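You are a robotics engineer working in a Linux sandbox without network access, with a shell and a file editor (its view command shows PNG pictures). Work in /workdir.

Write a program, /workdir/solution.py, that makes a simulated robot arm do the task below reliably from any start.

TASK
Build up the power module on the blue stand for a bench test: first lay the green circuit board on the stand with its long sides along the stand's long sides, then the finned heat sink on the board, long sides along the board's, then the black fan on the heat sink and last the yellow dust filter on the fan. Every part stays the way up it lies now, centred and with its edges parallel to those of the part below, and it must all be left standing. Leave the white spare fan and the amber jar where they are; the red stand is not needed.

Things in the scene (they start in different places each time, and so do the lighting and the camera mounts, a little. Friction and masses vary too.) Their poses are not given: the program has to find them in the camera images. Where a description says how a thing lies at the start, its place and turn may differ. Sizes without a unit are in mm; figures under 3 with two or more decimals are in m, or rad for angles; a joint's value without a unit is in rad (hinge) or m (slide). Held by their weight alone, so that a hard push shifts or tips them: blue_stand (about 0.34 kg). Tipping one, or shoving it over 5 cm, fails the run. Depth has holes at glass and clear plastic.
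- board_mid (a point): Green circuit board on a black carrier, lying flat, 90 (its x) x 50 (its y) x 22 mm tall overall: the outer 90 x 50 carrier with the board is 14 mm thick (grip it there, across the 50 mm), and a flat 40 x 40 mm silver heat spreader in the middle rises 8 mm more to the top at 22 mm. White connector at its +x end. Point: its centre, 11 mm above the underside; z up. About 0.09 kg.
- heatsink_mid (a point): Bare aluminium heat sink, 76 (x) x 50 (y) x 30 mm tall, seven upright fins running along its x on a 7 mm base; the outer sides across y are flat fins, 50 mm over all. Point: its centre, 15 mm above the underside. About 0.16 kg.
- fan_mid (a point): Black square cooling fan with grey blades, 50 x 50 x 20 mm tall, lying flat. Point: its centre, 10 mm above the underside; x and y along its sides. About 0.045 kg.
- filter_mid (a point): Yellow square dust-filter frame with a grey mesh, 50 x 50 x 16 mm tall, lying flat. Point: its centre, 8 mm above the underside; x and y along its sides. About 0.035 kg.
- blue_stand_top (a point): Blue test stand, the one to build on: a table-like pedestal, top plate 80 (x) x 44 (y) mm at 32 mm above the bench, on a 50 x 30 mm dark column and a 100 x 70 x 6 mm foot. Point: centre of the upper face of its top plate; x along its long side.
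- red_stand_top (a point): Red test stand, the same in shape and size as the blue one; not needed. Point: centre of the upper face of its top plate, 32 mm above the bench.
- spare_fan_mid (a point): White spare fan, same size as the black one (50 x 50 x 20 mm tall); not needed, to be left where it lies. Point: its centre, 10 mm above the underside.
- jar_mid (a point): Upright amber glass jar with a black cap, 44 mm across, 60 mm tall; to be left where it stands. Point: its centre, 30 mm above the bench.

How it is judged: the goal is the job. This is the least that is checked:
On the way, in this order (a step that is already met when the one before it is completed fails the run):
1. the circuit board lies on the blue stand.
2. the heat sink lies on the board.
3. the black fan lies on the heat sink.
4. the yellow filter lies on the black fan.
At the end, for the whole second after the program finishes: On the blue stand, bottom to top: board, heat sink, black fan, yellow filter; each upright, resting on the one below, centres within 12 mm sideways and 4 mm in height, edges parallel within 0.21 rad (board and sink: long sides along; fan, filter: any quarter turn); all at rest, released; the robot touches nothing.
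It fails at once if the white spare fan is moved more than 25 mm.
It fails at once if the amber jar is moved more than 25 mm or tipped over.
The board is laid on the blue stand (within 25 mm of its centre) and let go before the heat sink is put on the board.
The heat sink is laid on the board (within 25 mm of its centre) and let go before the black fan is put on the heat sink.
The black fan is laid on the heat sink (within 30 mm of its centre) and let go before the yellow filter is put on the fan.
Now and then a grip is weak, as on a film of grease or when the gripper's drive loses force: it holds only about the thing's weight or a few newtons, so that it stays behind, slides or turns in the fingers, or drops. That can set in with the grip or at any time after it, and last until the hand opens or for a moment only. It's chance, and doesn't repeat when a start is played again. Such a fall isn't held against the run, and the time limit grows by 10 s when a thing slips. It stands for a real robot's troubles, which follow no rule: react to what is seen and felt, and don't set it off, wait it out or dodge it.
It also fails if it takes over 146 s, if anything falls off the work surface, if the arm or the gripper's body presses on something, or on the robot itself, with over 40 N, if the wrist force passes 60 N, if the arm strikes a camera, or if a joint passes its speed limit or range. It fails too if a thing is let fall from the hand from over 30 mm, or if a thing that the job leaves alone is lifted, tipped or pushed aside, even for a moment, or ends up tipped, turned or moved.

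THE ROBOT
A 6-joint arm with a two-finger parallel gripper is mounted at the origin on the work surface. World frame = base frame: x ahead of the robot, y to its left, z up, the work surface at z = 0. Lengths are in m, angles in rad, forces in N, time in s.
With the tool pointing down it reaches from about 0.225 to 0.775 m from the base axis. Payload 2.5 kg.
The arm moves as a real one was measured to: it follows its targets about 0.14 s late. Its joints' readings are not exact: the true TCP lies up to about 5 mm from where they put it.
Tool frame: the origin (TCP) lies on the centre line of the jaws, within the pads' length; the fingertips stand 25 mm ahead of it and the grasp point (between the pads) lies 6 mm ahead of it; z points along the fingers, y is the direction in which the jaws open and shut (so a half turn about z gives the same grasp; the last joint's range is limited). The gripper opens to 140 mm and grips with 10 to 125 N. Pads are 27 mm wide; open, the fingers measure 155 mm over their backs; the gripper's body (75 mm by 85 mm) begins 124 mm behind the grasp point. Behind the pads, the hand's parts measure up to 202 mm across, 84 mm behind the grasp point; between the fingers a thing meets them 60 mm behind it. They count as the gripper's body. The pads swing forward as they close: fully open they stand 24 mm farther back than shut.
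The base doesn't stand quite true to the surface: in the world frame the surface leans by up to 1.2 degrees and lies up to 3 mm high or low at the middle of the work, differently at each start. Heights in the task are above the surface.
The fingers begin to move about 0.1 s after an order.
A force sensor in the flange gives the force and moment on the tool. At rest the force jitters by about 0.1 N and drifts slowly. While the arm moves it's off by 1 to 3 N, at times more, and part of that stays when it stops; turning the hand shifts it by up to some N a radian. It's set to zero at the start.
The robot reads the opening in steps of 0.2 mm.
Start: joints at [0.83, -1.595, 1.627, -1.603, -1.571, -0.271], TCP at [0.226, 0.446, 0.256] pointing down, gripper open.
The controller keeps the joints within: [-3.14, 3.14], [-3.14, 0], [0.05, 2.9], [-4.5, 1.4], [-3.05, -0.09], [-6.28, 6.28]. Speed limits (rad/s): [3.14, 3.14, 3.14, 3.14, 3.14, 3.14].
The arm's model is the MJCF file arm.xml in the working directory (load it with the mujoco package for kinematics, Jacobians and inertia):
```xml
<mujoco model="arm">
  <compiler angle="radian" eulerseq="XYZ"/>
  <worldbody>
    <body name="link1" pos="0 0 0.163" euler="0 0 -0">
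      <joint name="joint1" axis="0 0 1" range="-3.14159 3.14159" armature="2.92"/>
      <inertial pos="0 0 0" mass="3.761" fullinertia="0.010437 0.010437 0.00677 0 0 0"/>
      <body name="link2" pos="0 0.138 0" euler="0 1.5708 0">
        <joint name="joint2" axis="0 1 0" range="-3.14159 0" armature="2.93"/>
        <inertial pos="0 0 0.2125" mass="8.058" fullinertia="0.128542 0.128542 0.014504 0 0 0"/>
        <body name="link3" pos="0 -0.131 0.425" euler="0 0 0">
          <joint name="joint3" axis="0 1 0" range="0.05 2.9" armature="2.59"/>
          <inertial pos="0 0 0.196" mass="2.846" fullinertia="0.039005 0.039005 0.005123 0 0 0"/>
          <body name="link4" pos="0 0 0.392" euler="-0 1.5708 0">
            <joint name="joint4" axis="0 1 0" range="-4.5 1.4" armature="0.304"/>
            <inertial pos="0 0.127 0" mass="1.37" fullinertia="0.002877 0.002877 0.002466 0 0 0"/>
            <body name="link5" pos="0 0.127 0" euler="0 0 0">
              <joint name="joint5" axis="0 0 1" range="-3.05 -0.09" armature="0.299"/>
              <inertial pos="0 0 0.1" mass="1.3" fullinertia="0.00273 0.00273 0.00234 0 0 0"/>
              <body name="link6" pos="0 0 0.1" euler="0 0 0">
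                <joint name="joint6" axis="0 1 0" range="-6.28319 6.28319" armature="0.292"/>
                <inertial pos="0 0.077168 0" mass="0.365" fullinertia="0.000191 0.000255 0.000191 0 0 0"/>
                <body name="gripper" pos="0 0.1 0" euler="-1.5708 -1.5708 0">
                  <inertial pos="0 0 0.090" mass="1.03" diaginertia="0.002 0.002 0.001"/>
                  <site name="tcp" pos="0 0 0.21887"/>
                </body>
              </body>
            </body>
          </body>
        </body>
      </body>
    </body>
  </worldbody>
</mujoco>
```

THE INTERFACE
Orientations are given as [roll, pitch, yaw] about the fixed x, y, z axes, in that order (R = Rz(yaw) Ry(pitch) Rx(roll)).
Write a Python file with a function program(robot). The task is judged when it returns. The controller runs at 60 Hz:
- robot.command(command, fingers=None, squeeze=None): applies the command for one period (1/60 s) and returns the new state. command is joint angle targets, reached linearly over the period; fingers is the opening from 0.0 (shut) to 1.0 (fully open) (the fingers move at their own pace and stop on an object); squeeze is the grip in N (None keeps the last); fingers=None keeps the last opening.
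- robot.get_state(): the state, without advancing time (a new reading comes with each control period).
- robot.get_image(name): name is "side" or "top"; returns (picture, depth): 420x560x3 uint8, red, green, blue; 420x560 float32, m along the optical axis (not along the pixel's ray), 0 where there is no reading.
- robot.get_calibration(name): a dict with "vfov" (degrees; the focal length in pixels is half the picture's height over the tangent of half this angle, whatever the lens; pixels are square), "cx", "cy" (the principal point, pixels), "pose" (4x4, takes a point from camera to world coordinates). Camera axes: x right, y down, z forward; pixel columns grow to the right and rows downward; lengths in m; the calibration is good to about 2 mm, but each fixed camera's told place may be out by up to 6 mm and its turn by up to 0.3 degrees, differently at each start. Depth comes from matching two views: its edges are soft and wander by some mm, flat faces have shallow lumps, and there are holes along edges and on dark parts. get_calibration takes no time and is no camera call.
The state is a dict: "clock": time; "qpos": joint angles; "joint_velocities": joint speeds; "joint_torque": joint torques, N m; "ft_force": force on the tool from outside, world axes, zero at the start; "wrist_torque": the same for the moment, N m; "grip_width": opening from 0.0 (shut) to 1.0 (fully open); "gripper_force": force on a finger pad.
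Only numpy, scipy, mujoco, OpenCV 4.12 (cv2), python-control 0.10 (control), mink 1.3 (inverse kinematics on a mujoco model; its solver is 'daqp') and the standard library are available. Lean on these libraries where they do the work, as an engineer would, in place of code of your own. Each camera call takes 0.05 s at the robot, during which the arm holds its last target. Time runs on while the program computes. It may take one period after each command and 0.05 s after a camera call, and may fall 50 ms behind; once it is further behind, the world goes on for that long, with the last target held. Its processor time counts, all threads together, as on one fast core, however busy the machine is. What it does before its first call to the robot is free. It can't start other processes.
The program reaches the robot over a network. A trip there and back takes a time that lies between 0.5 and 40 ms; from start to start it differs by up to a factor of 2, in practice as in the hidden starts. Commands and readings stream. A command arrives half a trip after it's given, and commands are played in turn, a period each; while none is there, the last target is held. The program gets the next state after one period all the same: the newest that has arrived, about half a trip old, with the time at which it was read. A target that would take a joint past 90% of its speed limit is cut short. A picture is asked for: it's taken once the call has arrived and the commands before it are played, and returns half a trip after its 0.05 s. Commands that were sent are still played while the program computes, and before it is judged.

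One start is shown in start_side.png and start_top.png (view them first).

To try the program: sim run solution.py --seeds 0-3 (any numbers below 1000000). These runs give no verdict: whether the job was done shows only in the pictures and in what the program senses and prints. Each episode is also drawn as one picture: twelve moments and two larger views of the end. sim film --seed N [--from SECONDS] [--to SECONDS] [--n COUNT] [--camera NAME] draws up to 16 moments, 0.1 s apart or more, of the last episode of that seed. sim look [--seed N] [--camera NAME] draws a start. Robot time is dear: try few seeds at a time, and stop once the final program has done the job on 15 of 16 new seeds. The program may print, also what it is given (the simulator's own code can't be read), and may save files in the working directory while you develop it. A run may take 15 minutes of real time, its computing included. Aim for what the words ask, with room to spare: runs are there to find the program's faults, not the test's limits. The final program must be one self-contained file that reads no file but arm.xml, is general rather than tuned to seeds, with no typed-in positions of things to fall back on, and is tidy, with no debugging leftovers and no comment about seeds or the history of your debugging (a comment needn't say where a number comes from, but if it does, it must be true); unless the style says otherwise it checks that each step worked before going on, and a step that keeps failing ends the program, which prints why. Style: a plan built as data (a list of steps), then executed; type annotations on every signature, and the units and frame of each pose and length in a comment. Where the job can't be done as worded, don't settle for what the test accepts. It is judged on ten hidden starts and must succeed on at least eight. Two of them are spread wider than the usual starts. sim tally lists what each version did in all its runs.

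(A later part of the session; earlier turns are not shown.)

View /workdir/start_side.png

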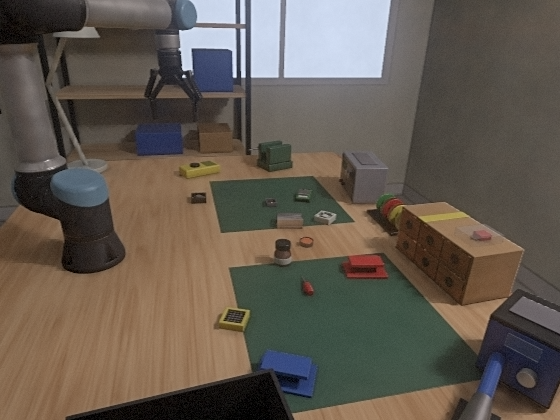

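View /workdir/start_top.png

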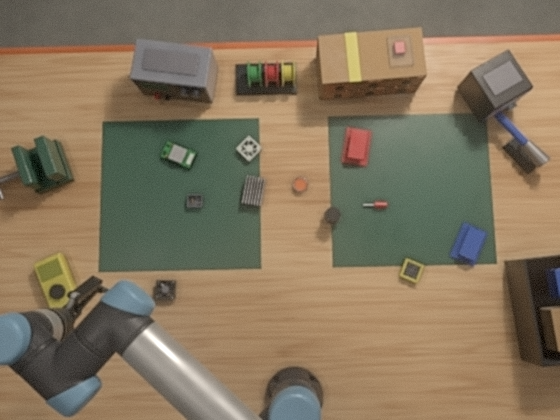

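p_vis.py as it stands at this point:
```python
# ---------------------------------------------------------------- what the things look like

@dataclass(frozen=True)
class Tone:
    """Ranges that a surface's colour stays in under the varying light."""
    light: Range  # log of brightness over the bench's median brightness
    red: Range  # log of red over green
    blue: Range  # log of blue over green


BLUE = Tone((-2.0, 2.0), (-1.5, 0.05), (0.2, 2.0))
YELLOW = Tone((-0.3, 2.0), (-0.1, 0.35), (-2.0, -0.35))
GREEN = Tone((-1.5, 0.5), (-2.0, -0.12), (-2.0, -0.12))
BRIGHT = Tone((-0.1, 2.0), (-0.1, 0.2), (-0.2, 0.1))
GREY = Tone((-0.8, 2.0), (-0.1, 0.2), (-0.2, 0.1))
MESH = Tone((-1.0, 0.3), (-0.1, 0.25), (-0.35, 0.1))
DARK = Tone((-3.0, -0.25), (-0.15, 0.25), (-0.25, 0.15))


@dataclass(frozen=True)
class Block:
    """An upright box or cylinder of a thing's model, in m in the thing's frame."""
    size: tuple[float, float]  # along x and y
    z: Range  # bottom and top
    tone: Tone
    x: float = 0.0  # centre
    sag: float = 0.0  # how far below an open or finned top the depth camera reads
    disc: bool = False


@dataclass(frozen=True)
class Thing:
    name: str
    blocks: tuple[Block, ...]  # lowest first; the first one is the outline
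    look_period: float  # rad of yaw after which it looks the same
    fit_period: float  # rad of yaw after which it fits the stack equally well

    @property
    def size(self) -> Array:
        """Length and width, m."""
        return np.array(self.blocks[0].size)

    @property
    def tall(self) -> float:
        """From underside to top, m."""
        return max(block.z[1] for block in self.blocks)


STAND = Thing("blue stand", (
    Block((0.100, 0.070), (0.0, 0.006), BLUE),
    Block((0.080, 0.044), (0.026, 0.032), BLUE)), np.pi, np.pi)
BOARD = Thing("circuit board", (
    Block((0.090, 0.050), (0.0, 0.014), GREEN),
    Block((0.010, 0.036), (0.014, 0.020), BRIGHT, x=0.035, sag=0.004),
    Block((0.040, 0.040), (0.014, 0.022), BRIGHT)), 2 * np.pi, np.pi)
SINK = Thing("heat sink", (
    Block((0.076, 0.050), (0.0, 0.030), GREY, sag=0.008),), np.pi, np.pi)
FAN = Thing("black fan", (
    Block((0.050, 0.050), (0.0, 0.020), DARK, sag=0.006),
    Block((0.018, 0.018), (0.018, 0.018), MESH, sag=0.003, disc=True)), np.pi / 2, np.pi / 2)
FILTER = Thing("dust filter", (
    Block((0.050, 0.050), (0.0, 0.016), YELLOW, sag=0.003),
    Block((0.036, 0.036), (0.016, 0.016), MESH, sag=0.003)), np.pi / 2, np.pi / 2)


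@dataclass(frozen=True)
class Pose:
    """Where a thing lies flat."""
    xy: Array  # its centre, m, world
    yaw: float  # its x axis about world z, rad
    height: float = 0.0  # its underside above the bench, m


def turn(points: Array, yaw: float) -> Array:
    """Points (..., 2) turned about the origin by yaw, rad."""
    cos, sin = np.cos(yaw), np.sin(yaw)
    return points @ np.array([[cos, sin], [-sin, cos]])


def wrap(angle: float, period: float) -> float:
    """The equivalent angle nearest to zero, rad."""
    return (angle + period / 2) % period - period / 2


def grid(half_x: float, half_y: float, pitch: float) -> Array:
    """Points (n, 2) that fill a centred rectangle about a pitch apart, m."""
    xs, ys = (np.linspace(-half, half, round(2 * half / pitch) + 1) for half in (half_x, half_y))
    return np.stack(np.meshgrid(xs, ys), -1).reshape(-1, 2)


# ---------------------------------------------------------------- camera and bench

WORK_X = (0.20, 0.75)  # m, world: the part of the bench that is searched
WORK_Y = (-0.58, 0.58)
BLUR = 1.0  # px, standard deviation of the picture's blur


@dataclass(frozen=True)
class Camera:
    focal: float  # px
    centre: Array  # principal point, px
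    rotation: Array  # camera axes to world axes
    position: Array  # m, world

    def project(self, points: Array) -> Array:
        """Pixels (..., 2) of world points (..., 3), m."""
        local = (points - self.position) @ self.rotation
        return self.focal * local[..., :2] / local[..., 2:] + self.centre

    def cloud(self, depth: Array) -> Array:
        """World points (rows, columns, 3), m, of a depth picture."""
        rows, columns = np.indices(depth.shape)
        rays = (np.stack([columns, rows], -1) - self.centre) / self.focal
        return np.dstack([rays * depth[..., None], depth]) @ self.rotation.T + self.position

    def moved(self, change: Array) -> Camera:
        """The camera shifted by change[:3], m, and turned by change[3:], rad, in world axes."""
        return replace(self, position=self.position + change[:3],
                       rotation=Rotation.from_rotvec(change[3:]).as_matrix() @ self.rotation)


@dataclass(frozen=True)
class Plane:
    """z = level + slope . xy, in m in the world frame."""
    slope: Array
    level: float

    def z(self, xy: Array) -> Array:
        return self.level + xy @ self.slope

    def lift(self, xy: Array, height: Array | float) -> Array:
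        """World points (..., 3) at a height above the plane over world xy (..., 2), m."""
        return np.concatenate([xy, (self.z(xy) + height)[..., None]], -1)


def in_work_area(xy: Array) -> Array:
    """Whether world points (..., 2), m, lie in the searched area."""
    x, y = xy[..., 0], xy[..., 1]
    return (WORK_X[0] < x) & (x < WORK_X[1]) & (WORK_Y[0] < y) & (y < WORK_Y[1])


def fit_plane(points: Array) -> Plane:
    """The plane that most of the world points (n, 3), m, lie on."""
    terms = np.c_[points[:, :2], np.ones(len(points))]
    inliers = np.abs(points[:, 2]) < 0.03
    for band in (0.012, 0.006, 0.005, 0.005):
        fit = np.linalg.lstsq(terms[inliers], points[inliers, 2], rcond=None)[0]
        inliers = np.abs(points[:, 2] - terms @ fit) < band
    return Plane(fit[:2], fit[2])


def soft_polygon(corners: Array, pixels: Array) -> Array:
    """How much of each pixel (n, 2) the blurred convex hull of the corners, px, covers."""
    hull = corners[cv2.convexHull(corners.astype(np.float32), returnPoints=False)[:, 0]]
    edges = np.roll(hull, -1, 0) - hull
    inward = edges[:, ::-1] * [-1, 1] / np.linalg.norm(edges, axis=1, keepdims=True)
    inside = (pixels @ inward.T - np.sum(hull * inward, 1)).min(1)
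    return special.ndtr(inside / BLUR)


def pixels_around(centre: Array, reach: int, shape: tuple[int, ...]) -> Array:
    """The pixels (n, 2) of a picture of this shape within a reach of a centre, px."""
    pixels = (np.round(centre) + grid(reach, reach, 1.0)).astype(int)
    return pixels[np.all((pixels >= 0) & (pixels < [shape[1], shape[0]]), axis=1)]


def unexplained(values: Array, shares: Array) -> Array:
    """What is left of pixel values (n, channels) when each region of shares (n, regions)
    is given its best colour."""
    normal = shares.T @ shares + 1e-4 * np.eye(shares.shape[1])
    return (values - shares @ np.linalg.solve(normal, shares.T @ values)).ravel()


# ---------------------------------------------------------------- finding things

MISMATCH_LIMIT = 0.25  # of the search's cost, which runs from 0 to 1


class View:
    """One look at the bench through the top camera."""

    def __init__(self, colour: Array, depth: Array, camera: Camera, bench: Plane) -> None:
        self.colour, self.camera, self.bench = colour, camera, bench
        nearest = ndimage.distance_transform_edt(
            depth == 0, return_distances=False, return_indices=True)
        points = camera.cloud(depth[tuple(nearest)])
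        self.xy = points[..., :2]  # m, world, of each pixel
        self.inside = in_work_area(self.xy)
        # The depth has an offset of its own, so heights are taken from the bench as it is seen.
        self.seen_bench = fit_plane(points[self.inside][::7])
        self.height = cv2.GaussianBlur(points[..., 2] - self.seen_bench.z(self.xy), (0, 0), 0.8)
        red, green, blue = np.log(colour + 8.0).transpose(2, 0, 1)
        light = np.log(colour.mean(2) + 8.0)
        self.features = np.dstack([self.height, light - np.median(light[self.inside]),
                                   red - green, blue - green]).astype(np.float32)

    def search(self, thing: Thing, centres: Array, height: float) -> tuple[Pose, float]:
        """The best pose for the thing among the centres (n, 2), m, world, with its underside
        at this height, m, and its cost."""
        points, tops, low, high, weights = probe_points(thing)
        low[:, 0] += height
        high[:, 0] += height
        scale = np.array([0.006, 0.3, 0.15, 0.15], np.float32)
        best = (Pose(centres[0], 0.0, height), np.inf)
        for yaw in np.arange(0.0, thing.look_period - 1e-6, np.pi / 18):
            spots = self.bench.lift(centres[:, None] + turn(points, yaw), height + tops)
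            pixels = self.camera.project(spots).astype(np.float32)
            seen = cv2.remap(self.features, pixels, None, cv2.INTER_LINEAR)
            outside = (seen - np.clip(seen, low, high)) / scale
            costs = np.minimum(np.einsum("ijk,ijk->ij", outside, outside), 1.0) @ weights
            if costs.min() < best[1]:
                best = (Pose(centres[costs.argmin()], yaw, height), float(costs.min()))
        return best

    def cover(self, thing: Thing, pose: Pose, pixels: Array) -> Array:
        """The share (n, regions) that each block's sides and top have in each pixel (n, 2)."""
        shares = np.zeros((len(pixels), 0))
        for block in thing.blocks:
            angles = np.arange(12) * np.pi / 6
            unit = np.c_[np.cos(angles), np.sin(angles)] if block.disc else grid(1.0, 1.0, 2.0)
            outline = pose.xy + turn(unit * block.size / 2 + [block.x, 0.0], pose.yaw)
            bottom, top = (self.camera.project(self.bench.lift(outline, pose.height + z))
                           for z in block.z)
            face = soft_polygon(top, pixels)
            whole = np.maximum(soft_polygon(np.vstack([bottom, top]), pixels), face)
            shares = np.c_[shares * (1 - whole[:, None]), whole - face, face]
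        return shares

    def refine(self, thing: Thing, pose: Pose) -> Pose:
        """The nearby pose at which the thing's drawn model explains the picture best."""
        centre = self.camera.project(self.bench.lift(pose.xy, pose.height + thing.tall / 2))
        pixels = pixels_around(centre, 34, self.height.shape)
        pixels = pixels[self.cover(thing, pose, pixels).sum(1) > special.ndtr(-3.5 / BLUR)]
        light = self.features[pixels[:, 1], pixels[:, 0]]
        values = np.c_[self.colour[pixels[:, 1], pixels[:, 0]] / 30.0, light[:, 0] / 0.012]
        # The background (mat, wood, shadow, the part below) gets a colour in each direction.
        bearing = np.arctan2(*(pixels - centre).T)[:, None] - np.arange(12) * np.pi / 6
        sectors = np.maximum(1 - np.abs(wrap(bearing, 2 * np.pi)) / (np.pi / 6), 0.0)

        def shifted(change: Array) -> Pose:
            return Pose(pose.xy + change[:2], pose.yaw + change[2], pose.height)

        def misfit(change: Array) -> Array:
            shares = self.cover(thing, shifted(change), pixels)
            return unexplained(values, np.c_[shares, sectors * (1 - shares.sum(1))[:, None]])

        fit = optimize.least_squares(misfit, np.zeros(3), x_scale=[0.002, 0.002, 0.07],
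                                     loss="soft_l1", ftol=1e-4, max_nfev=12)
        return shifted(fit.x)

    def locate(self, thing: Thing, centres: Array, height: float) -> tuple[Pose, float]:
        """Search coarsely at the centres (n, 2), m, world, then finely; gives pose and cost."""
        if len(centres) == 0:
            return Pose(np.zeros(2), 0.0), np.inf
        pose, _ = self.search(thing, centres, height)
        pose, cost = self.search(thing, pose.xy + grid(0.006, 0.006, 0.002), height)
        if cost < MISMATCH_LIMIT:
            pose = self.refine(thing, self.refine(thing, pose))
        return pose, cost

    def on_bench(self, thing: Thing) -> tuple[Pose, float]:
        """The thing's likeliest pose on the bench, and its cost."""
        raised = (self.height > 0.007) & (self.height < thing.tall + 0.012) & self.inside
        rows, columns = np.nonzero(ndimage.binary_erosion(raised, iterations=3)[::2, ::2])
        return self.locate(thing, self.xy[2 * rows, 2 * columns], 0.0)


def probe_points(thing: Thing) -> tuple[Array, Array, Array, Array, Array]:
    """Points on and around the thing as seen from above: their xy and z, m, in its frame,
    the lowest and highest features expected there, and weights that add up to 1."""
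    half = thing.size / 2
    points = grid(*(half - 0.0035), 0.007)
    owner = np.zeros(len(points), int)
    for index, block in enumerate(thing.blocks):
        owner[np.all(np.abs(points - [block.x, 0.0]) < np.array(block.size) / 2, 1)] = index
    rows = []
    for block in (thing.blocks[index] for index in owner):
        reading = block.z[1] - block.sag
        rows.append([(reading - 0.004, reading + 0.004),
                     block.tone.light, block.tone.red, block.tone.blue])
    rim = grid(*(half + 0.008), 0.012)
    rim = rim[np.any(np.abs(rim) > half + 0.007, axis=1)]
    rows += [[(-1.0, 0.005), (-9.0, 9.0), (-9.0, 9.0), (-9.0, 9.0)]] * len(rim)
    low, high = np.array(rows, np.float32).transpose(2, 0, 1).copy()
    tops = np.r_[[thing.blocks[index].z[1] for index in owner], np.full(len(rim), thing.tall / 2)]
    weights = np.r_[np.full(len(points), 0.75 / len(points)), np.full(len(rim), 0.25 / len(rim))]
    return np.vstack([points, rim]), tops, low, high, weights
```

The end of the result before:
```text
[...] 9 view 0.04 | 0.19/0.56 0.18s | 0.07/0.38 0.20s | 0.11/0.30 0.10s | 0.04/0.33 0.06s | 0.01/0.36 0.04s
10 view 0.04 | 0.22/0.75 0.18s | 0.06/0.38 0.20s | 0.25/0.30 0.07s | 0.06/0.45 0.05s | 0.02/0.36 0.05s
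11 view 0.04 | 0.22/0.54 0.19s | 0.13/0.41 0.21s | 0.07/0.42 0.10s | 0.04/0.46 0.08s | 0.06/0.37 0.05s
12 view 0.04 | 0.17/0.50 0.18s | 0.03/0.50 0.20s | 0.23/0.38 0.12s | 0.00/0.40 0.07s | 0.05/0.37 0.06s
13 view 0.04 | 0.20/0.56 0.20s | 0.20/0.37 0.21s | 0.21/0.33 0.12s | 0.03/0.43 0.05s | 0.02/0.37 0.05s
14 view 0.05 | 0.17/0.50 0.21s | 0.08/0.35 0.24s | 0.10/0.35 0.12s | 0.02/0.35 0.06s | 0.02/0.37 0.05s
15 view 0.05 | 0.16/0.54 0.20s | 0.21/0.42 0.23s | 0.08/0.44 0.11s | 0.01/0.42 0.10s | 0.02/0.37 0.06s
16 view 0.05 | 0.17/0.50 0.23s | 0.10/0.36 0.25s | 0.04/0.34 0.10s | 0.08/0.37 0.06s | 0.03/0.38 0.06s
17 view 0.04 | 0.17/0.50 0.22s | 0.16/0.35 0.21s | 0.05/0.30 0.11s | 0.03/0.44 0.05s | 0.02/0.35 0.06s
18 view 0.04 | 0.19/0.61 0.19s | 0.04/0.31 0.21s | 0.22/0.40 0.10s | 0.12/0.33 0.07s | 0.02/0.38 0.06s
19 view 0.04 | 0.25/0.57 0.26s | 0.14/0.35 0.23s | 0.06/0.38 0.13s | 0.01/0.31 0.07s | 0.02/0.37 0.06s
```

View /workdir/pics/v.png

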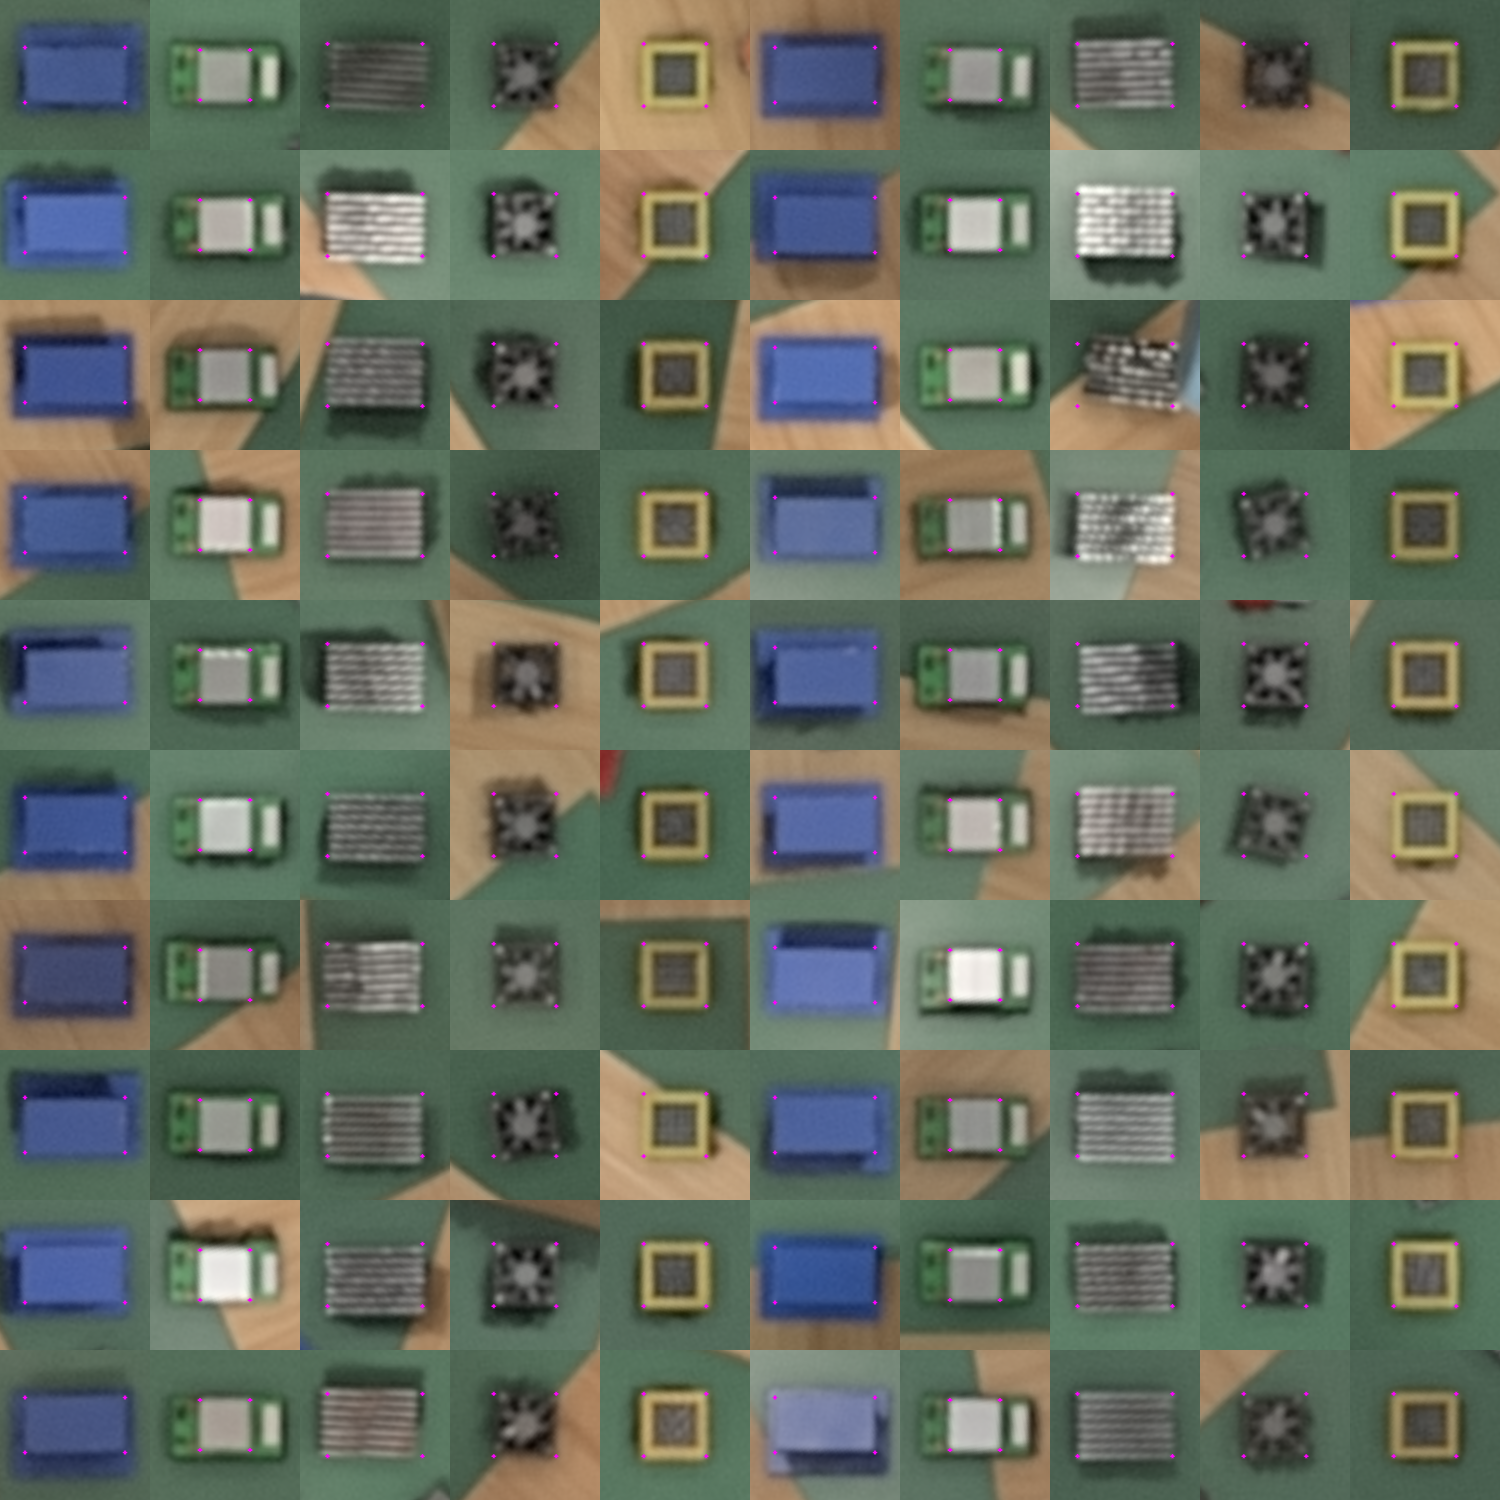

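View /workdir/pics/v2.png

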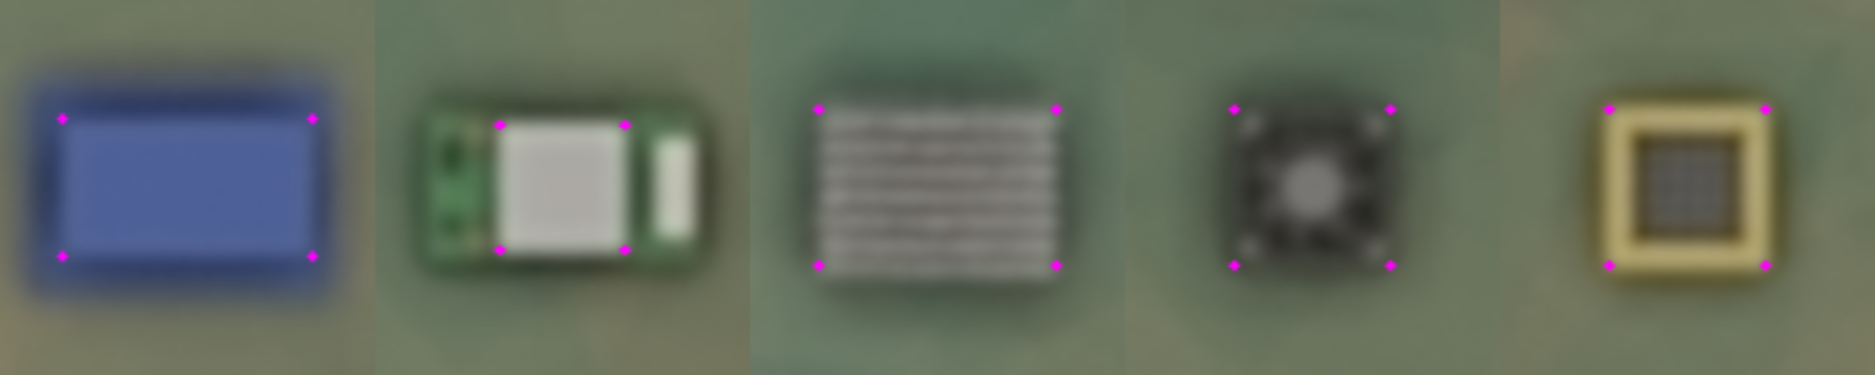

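```bash
cd /workdir; cat > st.py <<'E'
import pickle,numpy as np,cv2
acc=pickle.load(open('data/acc.pkl','rb'))
def box(F,x0,x1,y0,y1): return F[int(75+y0/.8):int(75+y1/.8)+1,int(75+x0/.8):int(75+x1/.8)+1].reshape(-1,4)
R={'blue stand':[('top',-34,34,-16,16),('foot',44,47,-25,25)],'circuit board':[('spr',-15,15,-15,15),('pcb',-42,-26,-20,20),('con',34,38,-12,12),('gap',24,27,-20,20)],'heat sink':[('all',-34,34,-21,21),('rim',44,47,-20,20)],'black fan':[('hub',-4,4,-4,4),('body',12,21,-21,21),('rim',32,34,-20,20)],'dust filter':[('mesh',-13,13,-13,13),('fr',20,22,-21,21)]}
np.set_printoptions(precision=2,suppress=True,linewidth=200)
for n,rs in R.items():
    for r in rs:
        X=np.array([box(cv2.GaussianBlur(a[1],(0,0),2.5),*r[1:]) for a in acc[n]])*[1000,1,1,1]
        M=X.mean(1)
        print(n,r[0],*[f'| {np.percentile(X[...,k],[2,50,98])} {M[:,k].min():.2f} {M[:,k].max():.2f}' for k in range(4)])
E
python st.py
```

```text
blue stand top | [23.65 30.55 34.72] 27.27 33.02 | [-0.15  0.01  0.27] -0.14 0.26 | [-0.4  -0.21 -0.06] -0.39 -0.06 | [0.23 0.42 0.53] 0.23 0.53
blue stand foot | [-0.23  7.04 14.1 ] 0.28 11.13 | [-0.54 -0.13  0.08] -0.44 -0.03 | [-0.31 -0.16  0.15] -0.30 0.15 | [-0.06  0.16  0.43] -0.05 0.41
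circuit board spr | [15.54 20.49 26.5 ] 17.17 25.90 | [0.27 0.42 0.74] 0.28 0.74 | [-0.03  0.    0.05] -0.02 0.04 | [-0.07 -0.04 -0.01] -0.07 -0.01
circuit board pcb | [ 5.45 12.94 18.63] 8.01 16.92 | [-0.51 -0.2   0.11] -0.37 0.04 | [-0.45 -0.31 -0.08] -0.38 -0.15 | [-0.46 -0.34 -0.2 ] -0.39 -0.21
circuit board con | [ 9.38 15.13 18.93] 10.41 18.27 | [0.36 0.5  0.67] 0.38 0.66 | [-0.08 -0.02  0.02] -0.05 0.01 | [-0.13 -0.08 -0.05] -0.11 -0.06
circuit board gap | [ 7.69 15.17 20.53] 11.76 19.82 | [-0.42 -0.23  0.07] -0.35 0.07 | [-0.31 -0.21 -0.1 ] -0.28 -0.13 | [-0.33 -0.26 -0.18] -0.32 -0.18
heat sink all | [12.36 20.3  27.36] 15.62 24.76 | [-0.39  0.02  0.53] -0.32 0.43 | [-0.06  0.01  0.09] -0.03 0.07 | [-0.1  -0.04 -0.01] -0.09 -0.02
heat sink rim | [ -1.65   3.47 554.91] -0.76 535.39 | [-0.98 -0.17  0.23] -0.97 0.21 | [-0.29 -0.2   0.2 ] -0.28 0.15 | [-0.26 -0.17 -0.  ] -0.25 -0.01
black fan hub | [10.38 14.19 17.8 ] 10.84 16.72 | [-0.23  0.08  0.28] -0.23 0.27 | [-0.01  0.01  0.05] -0.01 0.05 | [-0.05 -0.03  0.  ] -0.05 0.00
black fan body | [ 6.59 10.91 15.55] 8.25 14.18 | [-1.15 -0.56 -0.09] -0.81 -0.30 | [-0.12 -0.02  0.17] -0.10 0.14 | [-0.21 -0.09 -0.03] -0.17 -0.05
black fan rim | [-2.36  1.45  8.32] -1.49 6.63 | [-0.74 -0.15  0.25] -0.72 0.15 | [-0.3  -0.18  0.25] -0.30 0.25 | [-0.29 -0.18 -0.13] -0.28 -0.13
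dust filter mesh | [ 9.22 12.48 16.21] 10.38 15.81 | [-0.48 -0.24 -0.  ] -0.44 -0.03 | [0.   0.04 0.11] 0.02 0.09 | [-0.36 -0.12 -0.03] -0.18 -0.10
dust filter fr | [ 4.57 10.79 16.66] 6.66 14.99 | [0.07 0.26 0.47] 0.09 0.46 | [0.02 0.07 0.11] 0.02 0.10 | [-0.44 -0.35 -0.29] -0.41 -0.30
```

```bash
cd /workdir; python - <<'E'
s=open('p_vis.py').read()
a=s.index('BLUE = Tone'); b=s.index('@dataclass(frozen=True)\nclass Thing')
s=s[:a]+'''BLUE = Tone((-2.0, 2.0), (-1.5, 0.1), (0.12, 2.0))
YELLOW = Tone((0.0, 2.0), (-0.05, 0.2), (-2.0, -0.25))
GREEN = Tone((-1.0, 0.3), (-2.0, -0.1), (-2.0, -0.15))
BRIGHT = Tone((0.15, 2.0), (-0.1, 0.1), (-0.15, 0.05))
METAL = Tone((-0.5, 2.0), (-0.08, 0.12), (-0.12, 0.05))
GREY = Tone((-0.55, 0.35), (-0.05, 0.13), (-0.22, 0.05))
DARK = Tone((-3.0, -0.2), (-0.12, 0.17), (-0.2, 0.05))


@dataclass(frozen=True)
class Block:
    """Alike upright boxes or cylinders of a thing's model, in m in the thing's frame."""
    size: tuple[float, float]  # along x and y
    z: Range  # bottom and top
    tone: Tone | None = None  # None for a detail that is too fine for the coarse search
    at: tuple[tuple[float, float], ...] = ((0.0, 0.0),)  # centres
    sag: float = 0.0  # how far below an open or finned top the depth camera reads
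    disc: bool = False


'''+s[b:]
a=s.index('STAND = Thing'); b=s.index('@dataclass(frozen=True)\nclass Pose')
s=s[:a]+'''STAND = Thing("blue stand", (
    Block((0.100, 0.070), (0.0, 0.006)),  # foot
    Block((0.080, 0.044), (0.026, 0.032), BLUE, sag=0.002)), np.pi, np.pi)
BOARD = Thing("circuit board", (
    Block((0.090, 0.050), (0.0, 0.014), GREEN, sag=0.001),
    Block((0.012, 0.032), (0.014, 0.020), BRIGHT, at=((0.036, 0.0),), sag=0.005),  # connector
    Block((0.040, 0.040), (0.014, 0.022), BRIGHT, sag=0.002)), 2 * np.pi, np.pi)
SINK = Thing("heat sink", (
    Block((0.076, 0.050), (0.0, 0.030), METAL, sag=0.010),
    Block((0.076, 0.003), (0.030, 0.030),  # fin tops
          at=tuple((0.0, y) for y in np.linspace(-0.0235, 0.0235, 7)))), np.pi, np.pi)
FAN = Thing("black fan", (
    Block((0.050, 0.050), (0.0, 0.020), DARK, sag=0.009),
    Block((0.045, 0.045), (0.020, 0.020), disc=True),  # blades
    Block((0.005, 0.005), (0.020, 0.020),  # screws
          at=tuple((x, y) for x in (-0.02, 0.02) for y in (-0.02, 0.02))),
    Block((0.019, 0.019), (0.019, 0.019), GREY, sag=0.005, disc=True)), np.pi / 2, np.pi / 2)
FILTER = Thing("dust filter", (
    Block((0.050, 0.050), (0.0, 0.016), YELLOW, sag=0.005),
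    Block((0.037, 0.037), (0.016, 0.016), GREY, sag=0.004)), np.pi / 2, np.pi / 2)


'''+s[b:]
a=s.index('def soft_polygon'); b=s.index('def pixels_around')
s=s[:a]+'''def soft_polygon(corners: Array, pixels: Array) -> Array:
    """How much of each pixel (n, 2) the blurred convex hull of the corners, px, covers."""
    hull = corners[cv2.convexHull(corners.astype(np.float32), returnPoints=False)[:, 0]]
    edges = np.roll(hull, -1, 0) - hull
    inward = edges[:, ::-1] * [-1, 1] / np.linalg.norm(edges, axis=1, keepdims=True)
    inside = inward @ pixels.T - np.sum(hull * inward, 1)[:, None]
    if len(hull) == 4:  # exact for rectangles, however thin
        side = special.ndtr(inside / BLUR)
        return (side[0] + side[2] - 1) * (side[1] + side[3] - 1)
    return special.ndtr(inside.min(0) / BLUR)


'''+s[b:]
a=s.index('    def cover'); b=s.index('    def refine')
s=s[:a]+'''    def cover(self, thing: Thing, pose: Pose, pixels: Array) -> Array:
        """The share (n, regions) that each block's sides and top have in each pixel (n, 2)."""
        shares = np.zeros((len(pixels), 0))
        for block in thing.blocks:
            face, whole = np.zeros((2, len(pixels)))
            for centre in block.at:
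                outline = (CIRCLE if block.disc else SQUARE) * block.size / 2 + centre
                outline = pose.xy + turn(outline, pose.yaw)
                bottom, top = (self.camera.project(self.bench.lift(outline, pose.height + z))
                               for z in block.z)
                face += soft_polygon(top, pixels)
                if block.z[0] < block.z[1]:
                    whole += soft_polygon(np.vstack([bottom, top]), pixels)
            whole = np.maximum(whole, face)
            shares = np.c_[shares * (1 - whole[:, None]), whole - face, face]
        return shares

'''+s[b:]
a=s.index('def probe_points')
s=s[:a]+'''def probe_points(thing: Thing) -> tuple[Array, Array, Array, Array, Array]:
    """Points on and around the thing as seen from above: their xy and z, m, in its frame,
    the lowest and highest features expected there, and weights that add up to 1."""
    blocks = [block for block in thing.blocks if block.tone]
    half = np.array(blocks[0].size) / 2
    points, tops, ranges = [], [], []
    for point in grid(*(half - 0.0035), 0.006):
        depths = [np.min(np.array(block.size) / 2 - np.abs(point - block.at[0])) for block in blocks]
        block, depth = [pair for pair in zip(blocks, depths) if pair[1] > -0.0025][-1]
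        if depth > 0.0025:  # colours mix near an edge
            reading = block.z[1] - block.sag
            points.append(point)
            tops.append(block.z[1])
            ranges.append([(reading - 0.005, reading + 0.005),
                           block.tone.light, block.tone.red, block.tone.blue])
    rim = grid(*(half + 0.009), 0.012)
    rim = rim[np.any(np.abs(rim) > half + 0.008, axis=1)]
    ranges += [[(-1.0, max(0.006, thing.tall / 2.5))] + [(-9.0, 9.0)] * 3] * len(rim)
    low, high = np.array(ranges, np.float32).transpose(2, 0, 1).copy()
    weights = np.r_[np.full(len(points), 0.7 / len(points)), np.full(len(rim), 0.3 / len(rim))]
    return np.vstack([points, rim]), np.r_[tops, np.full(len(rim), tops[0])], low, high, weights


'''
s=s.replace('''BLUR = 1.0  # px, standard deviation of the picture's blur
''','''BLUR = 1.0  # px, standard deviation of the picture's blur
SQUARE = grid(1.0, 1.0, 2.0)
CIRCLE = np.array([turn(np.array([1.0, 0.0]), step * np.pi / 6) for step in range(12)])
''')
s=s.replace('''        red, green, blue = np.log(colour + 8.0).transpose(2, 0, 1)
        light = np.log(colour.mean(2) + 8.0)
''','''        smooth = cv2.GaussianBlur(colour, (0, 0), 0.8) + 8.0
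        red, green, blue = np.log(smooth).transpose(2, 0, 1)
        light = np.log(smooth.mean(2))
''')
s=s.replace("[0.006, 0.3, 0.15, 0.15]","[0.005, 0.25, 0.1, 0.1]")
s=s.replace('''        if cost < MISMATCH_LIMIT:
            pose = self.refine(thing, self.refine(thing, pose))
        return pose, cost
''','''        if cost < MISMATCH_LIMIT:
            pose = self.refine(thing, self.refine(thing, pose))
        return pose, cost
''')
open('p_vis.py','w').write(s)
E
OMP_NUM_THREADS=1 OPENBLAS_NUM_THREADS=1 python t_vis.py
```

View /workdir/pics/v.png

```text
0 view 0.08 | 0.07/0.44 0.14s | 0.00/0.44 0.20s | 0.08/0.32 0.15s | 0.00/0.14 0.08s | 0.17/0.30 0.05s
1 view 0.05 | 0.04/0.44 0.13s | 0.03/0.31 0.20s | 0.00/0.27 0.15s | 0.02/0.39 0.10s | 0.14/0.31 0.06s
2 view 0.05 | 0.06/0.46 0.15s | 0.12/0.44 0.23s | 0.03/0.29 0.15s | 0.00/0.48 0.10s | 0.17/0.31 0.05s
3 view 0.04 | 0.09/0.44 0.13s | 0.04/0.32 0.22s | 0.02/0.28 0.15s | 0.00/0.50 0.08s | 0.15/0.34 0.05s
4 view 0.05 | 0.05/0.43 0.13s | 0.00/0.33 0.25s | 0.02/0.33 0.17s | 0.01/0.38 0.08s | 0.07/0.23 0.05s
5 view 0.05 | 0.05/0.41 0.14s | 0.00/0.39 0.21s | 0.01/0.27 0.17s | 0.00/0.32 0.08s | 0.17/0.31 0.05s
6 view 0.05 | 0.07/0.47 0.14s | 0.02/0.33 0.20s | 0.01/0.31 0.18s | 0.03/0.40 0.08s | 0.14/0.31 0.05s
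7 view 0.05 | 0.12/0.49 0.13s | 0.00/0.38 0.22s | 0.04/0.30 0.16s | 0.01/0.44 0.08s | 0.15/0.30 0.06s
8 view 0.05 | 0.10/0.44 0.13s | 0.04/0.55 0.22s | 0.02/0.23 0.17s | 0.01/0.48 0.08s | 0.16/0.32 0.05s
9 view 0.05 | 0.09/0.48 0.14s | 0.01/0.36 0.20s | 0.01/0.29 0.15s | 0.01/0.40 0.08s | 0.13/0.32 0.05s
10 view 0.04 | 0.15/0.50 0.13s | 0.01/0.34 0.21s | 0.07/0.25 0.16s | 0.00/0.49 0.07s | 0.15/0.26 0.05s
11 view 0.04 | 0.07/0.46 0.14s | 0.04/0.33 0.22s | 0.02/0.33 0.21s | 0.01/0.46 0.09s | 0.20/0.31 0.05s
12 view 0.05 | 0.08/0.44 0.13s | 0.00/0.44 0.22s | 0.22/0.32 0.22s | 0.00/0.49 0.07s | 0.17/0.36 0.05s
13 view 0.05 | 0.08/0.47 0.14s | 0.09/0.37 0.20s | 0.05/0.30 0.16s | 0.01/0.42 0.08s | 0.17/0.31 0.05s
14 view 0.04 | 0.04/0.41 0.14s | 0.01/0.34 0.22s | 0.04/0.31 0.16s | 0.00/0.40 0.10s | 0.13/0.34 0.05s
15 view 0.05 | 0.05/0.43 0.14s | 0.07/0.39 0.21s | 0.08/0.33 0.17s | 0.00/0.45 0.10s | 0.17/0.25 0.05s
16 view 0.05 | 0.06/0.44 0.19s | 0.02/0.33 0.23s | 0.00/0.24 0.16s | 0.00/0.45 0.08s | 0.17/0.29 0.06s
17 view 0.05 | 0.04/0.40 0.15s | 0.05/0.29 0.22s | 0.01/0.27 0.17s | 0.00/0.43 0.09s | 0.17/0.23 0.05s
18 view 0.04 | 0.12/0.51 0.14s | 0.00/0.41 0.20s | 0.05/0.32 0.16s | 0.03/0.31 0.08s | 0.12/0.31 0.05s
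19 view 0.04 | 0.12/0.50 0.14s | 0.05/0.45 0.23s | 0.00/0.27 0.14s | 0.00/0.43 0.10s | 0.13/0.28 0.05s
```

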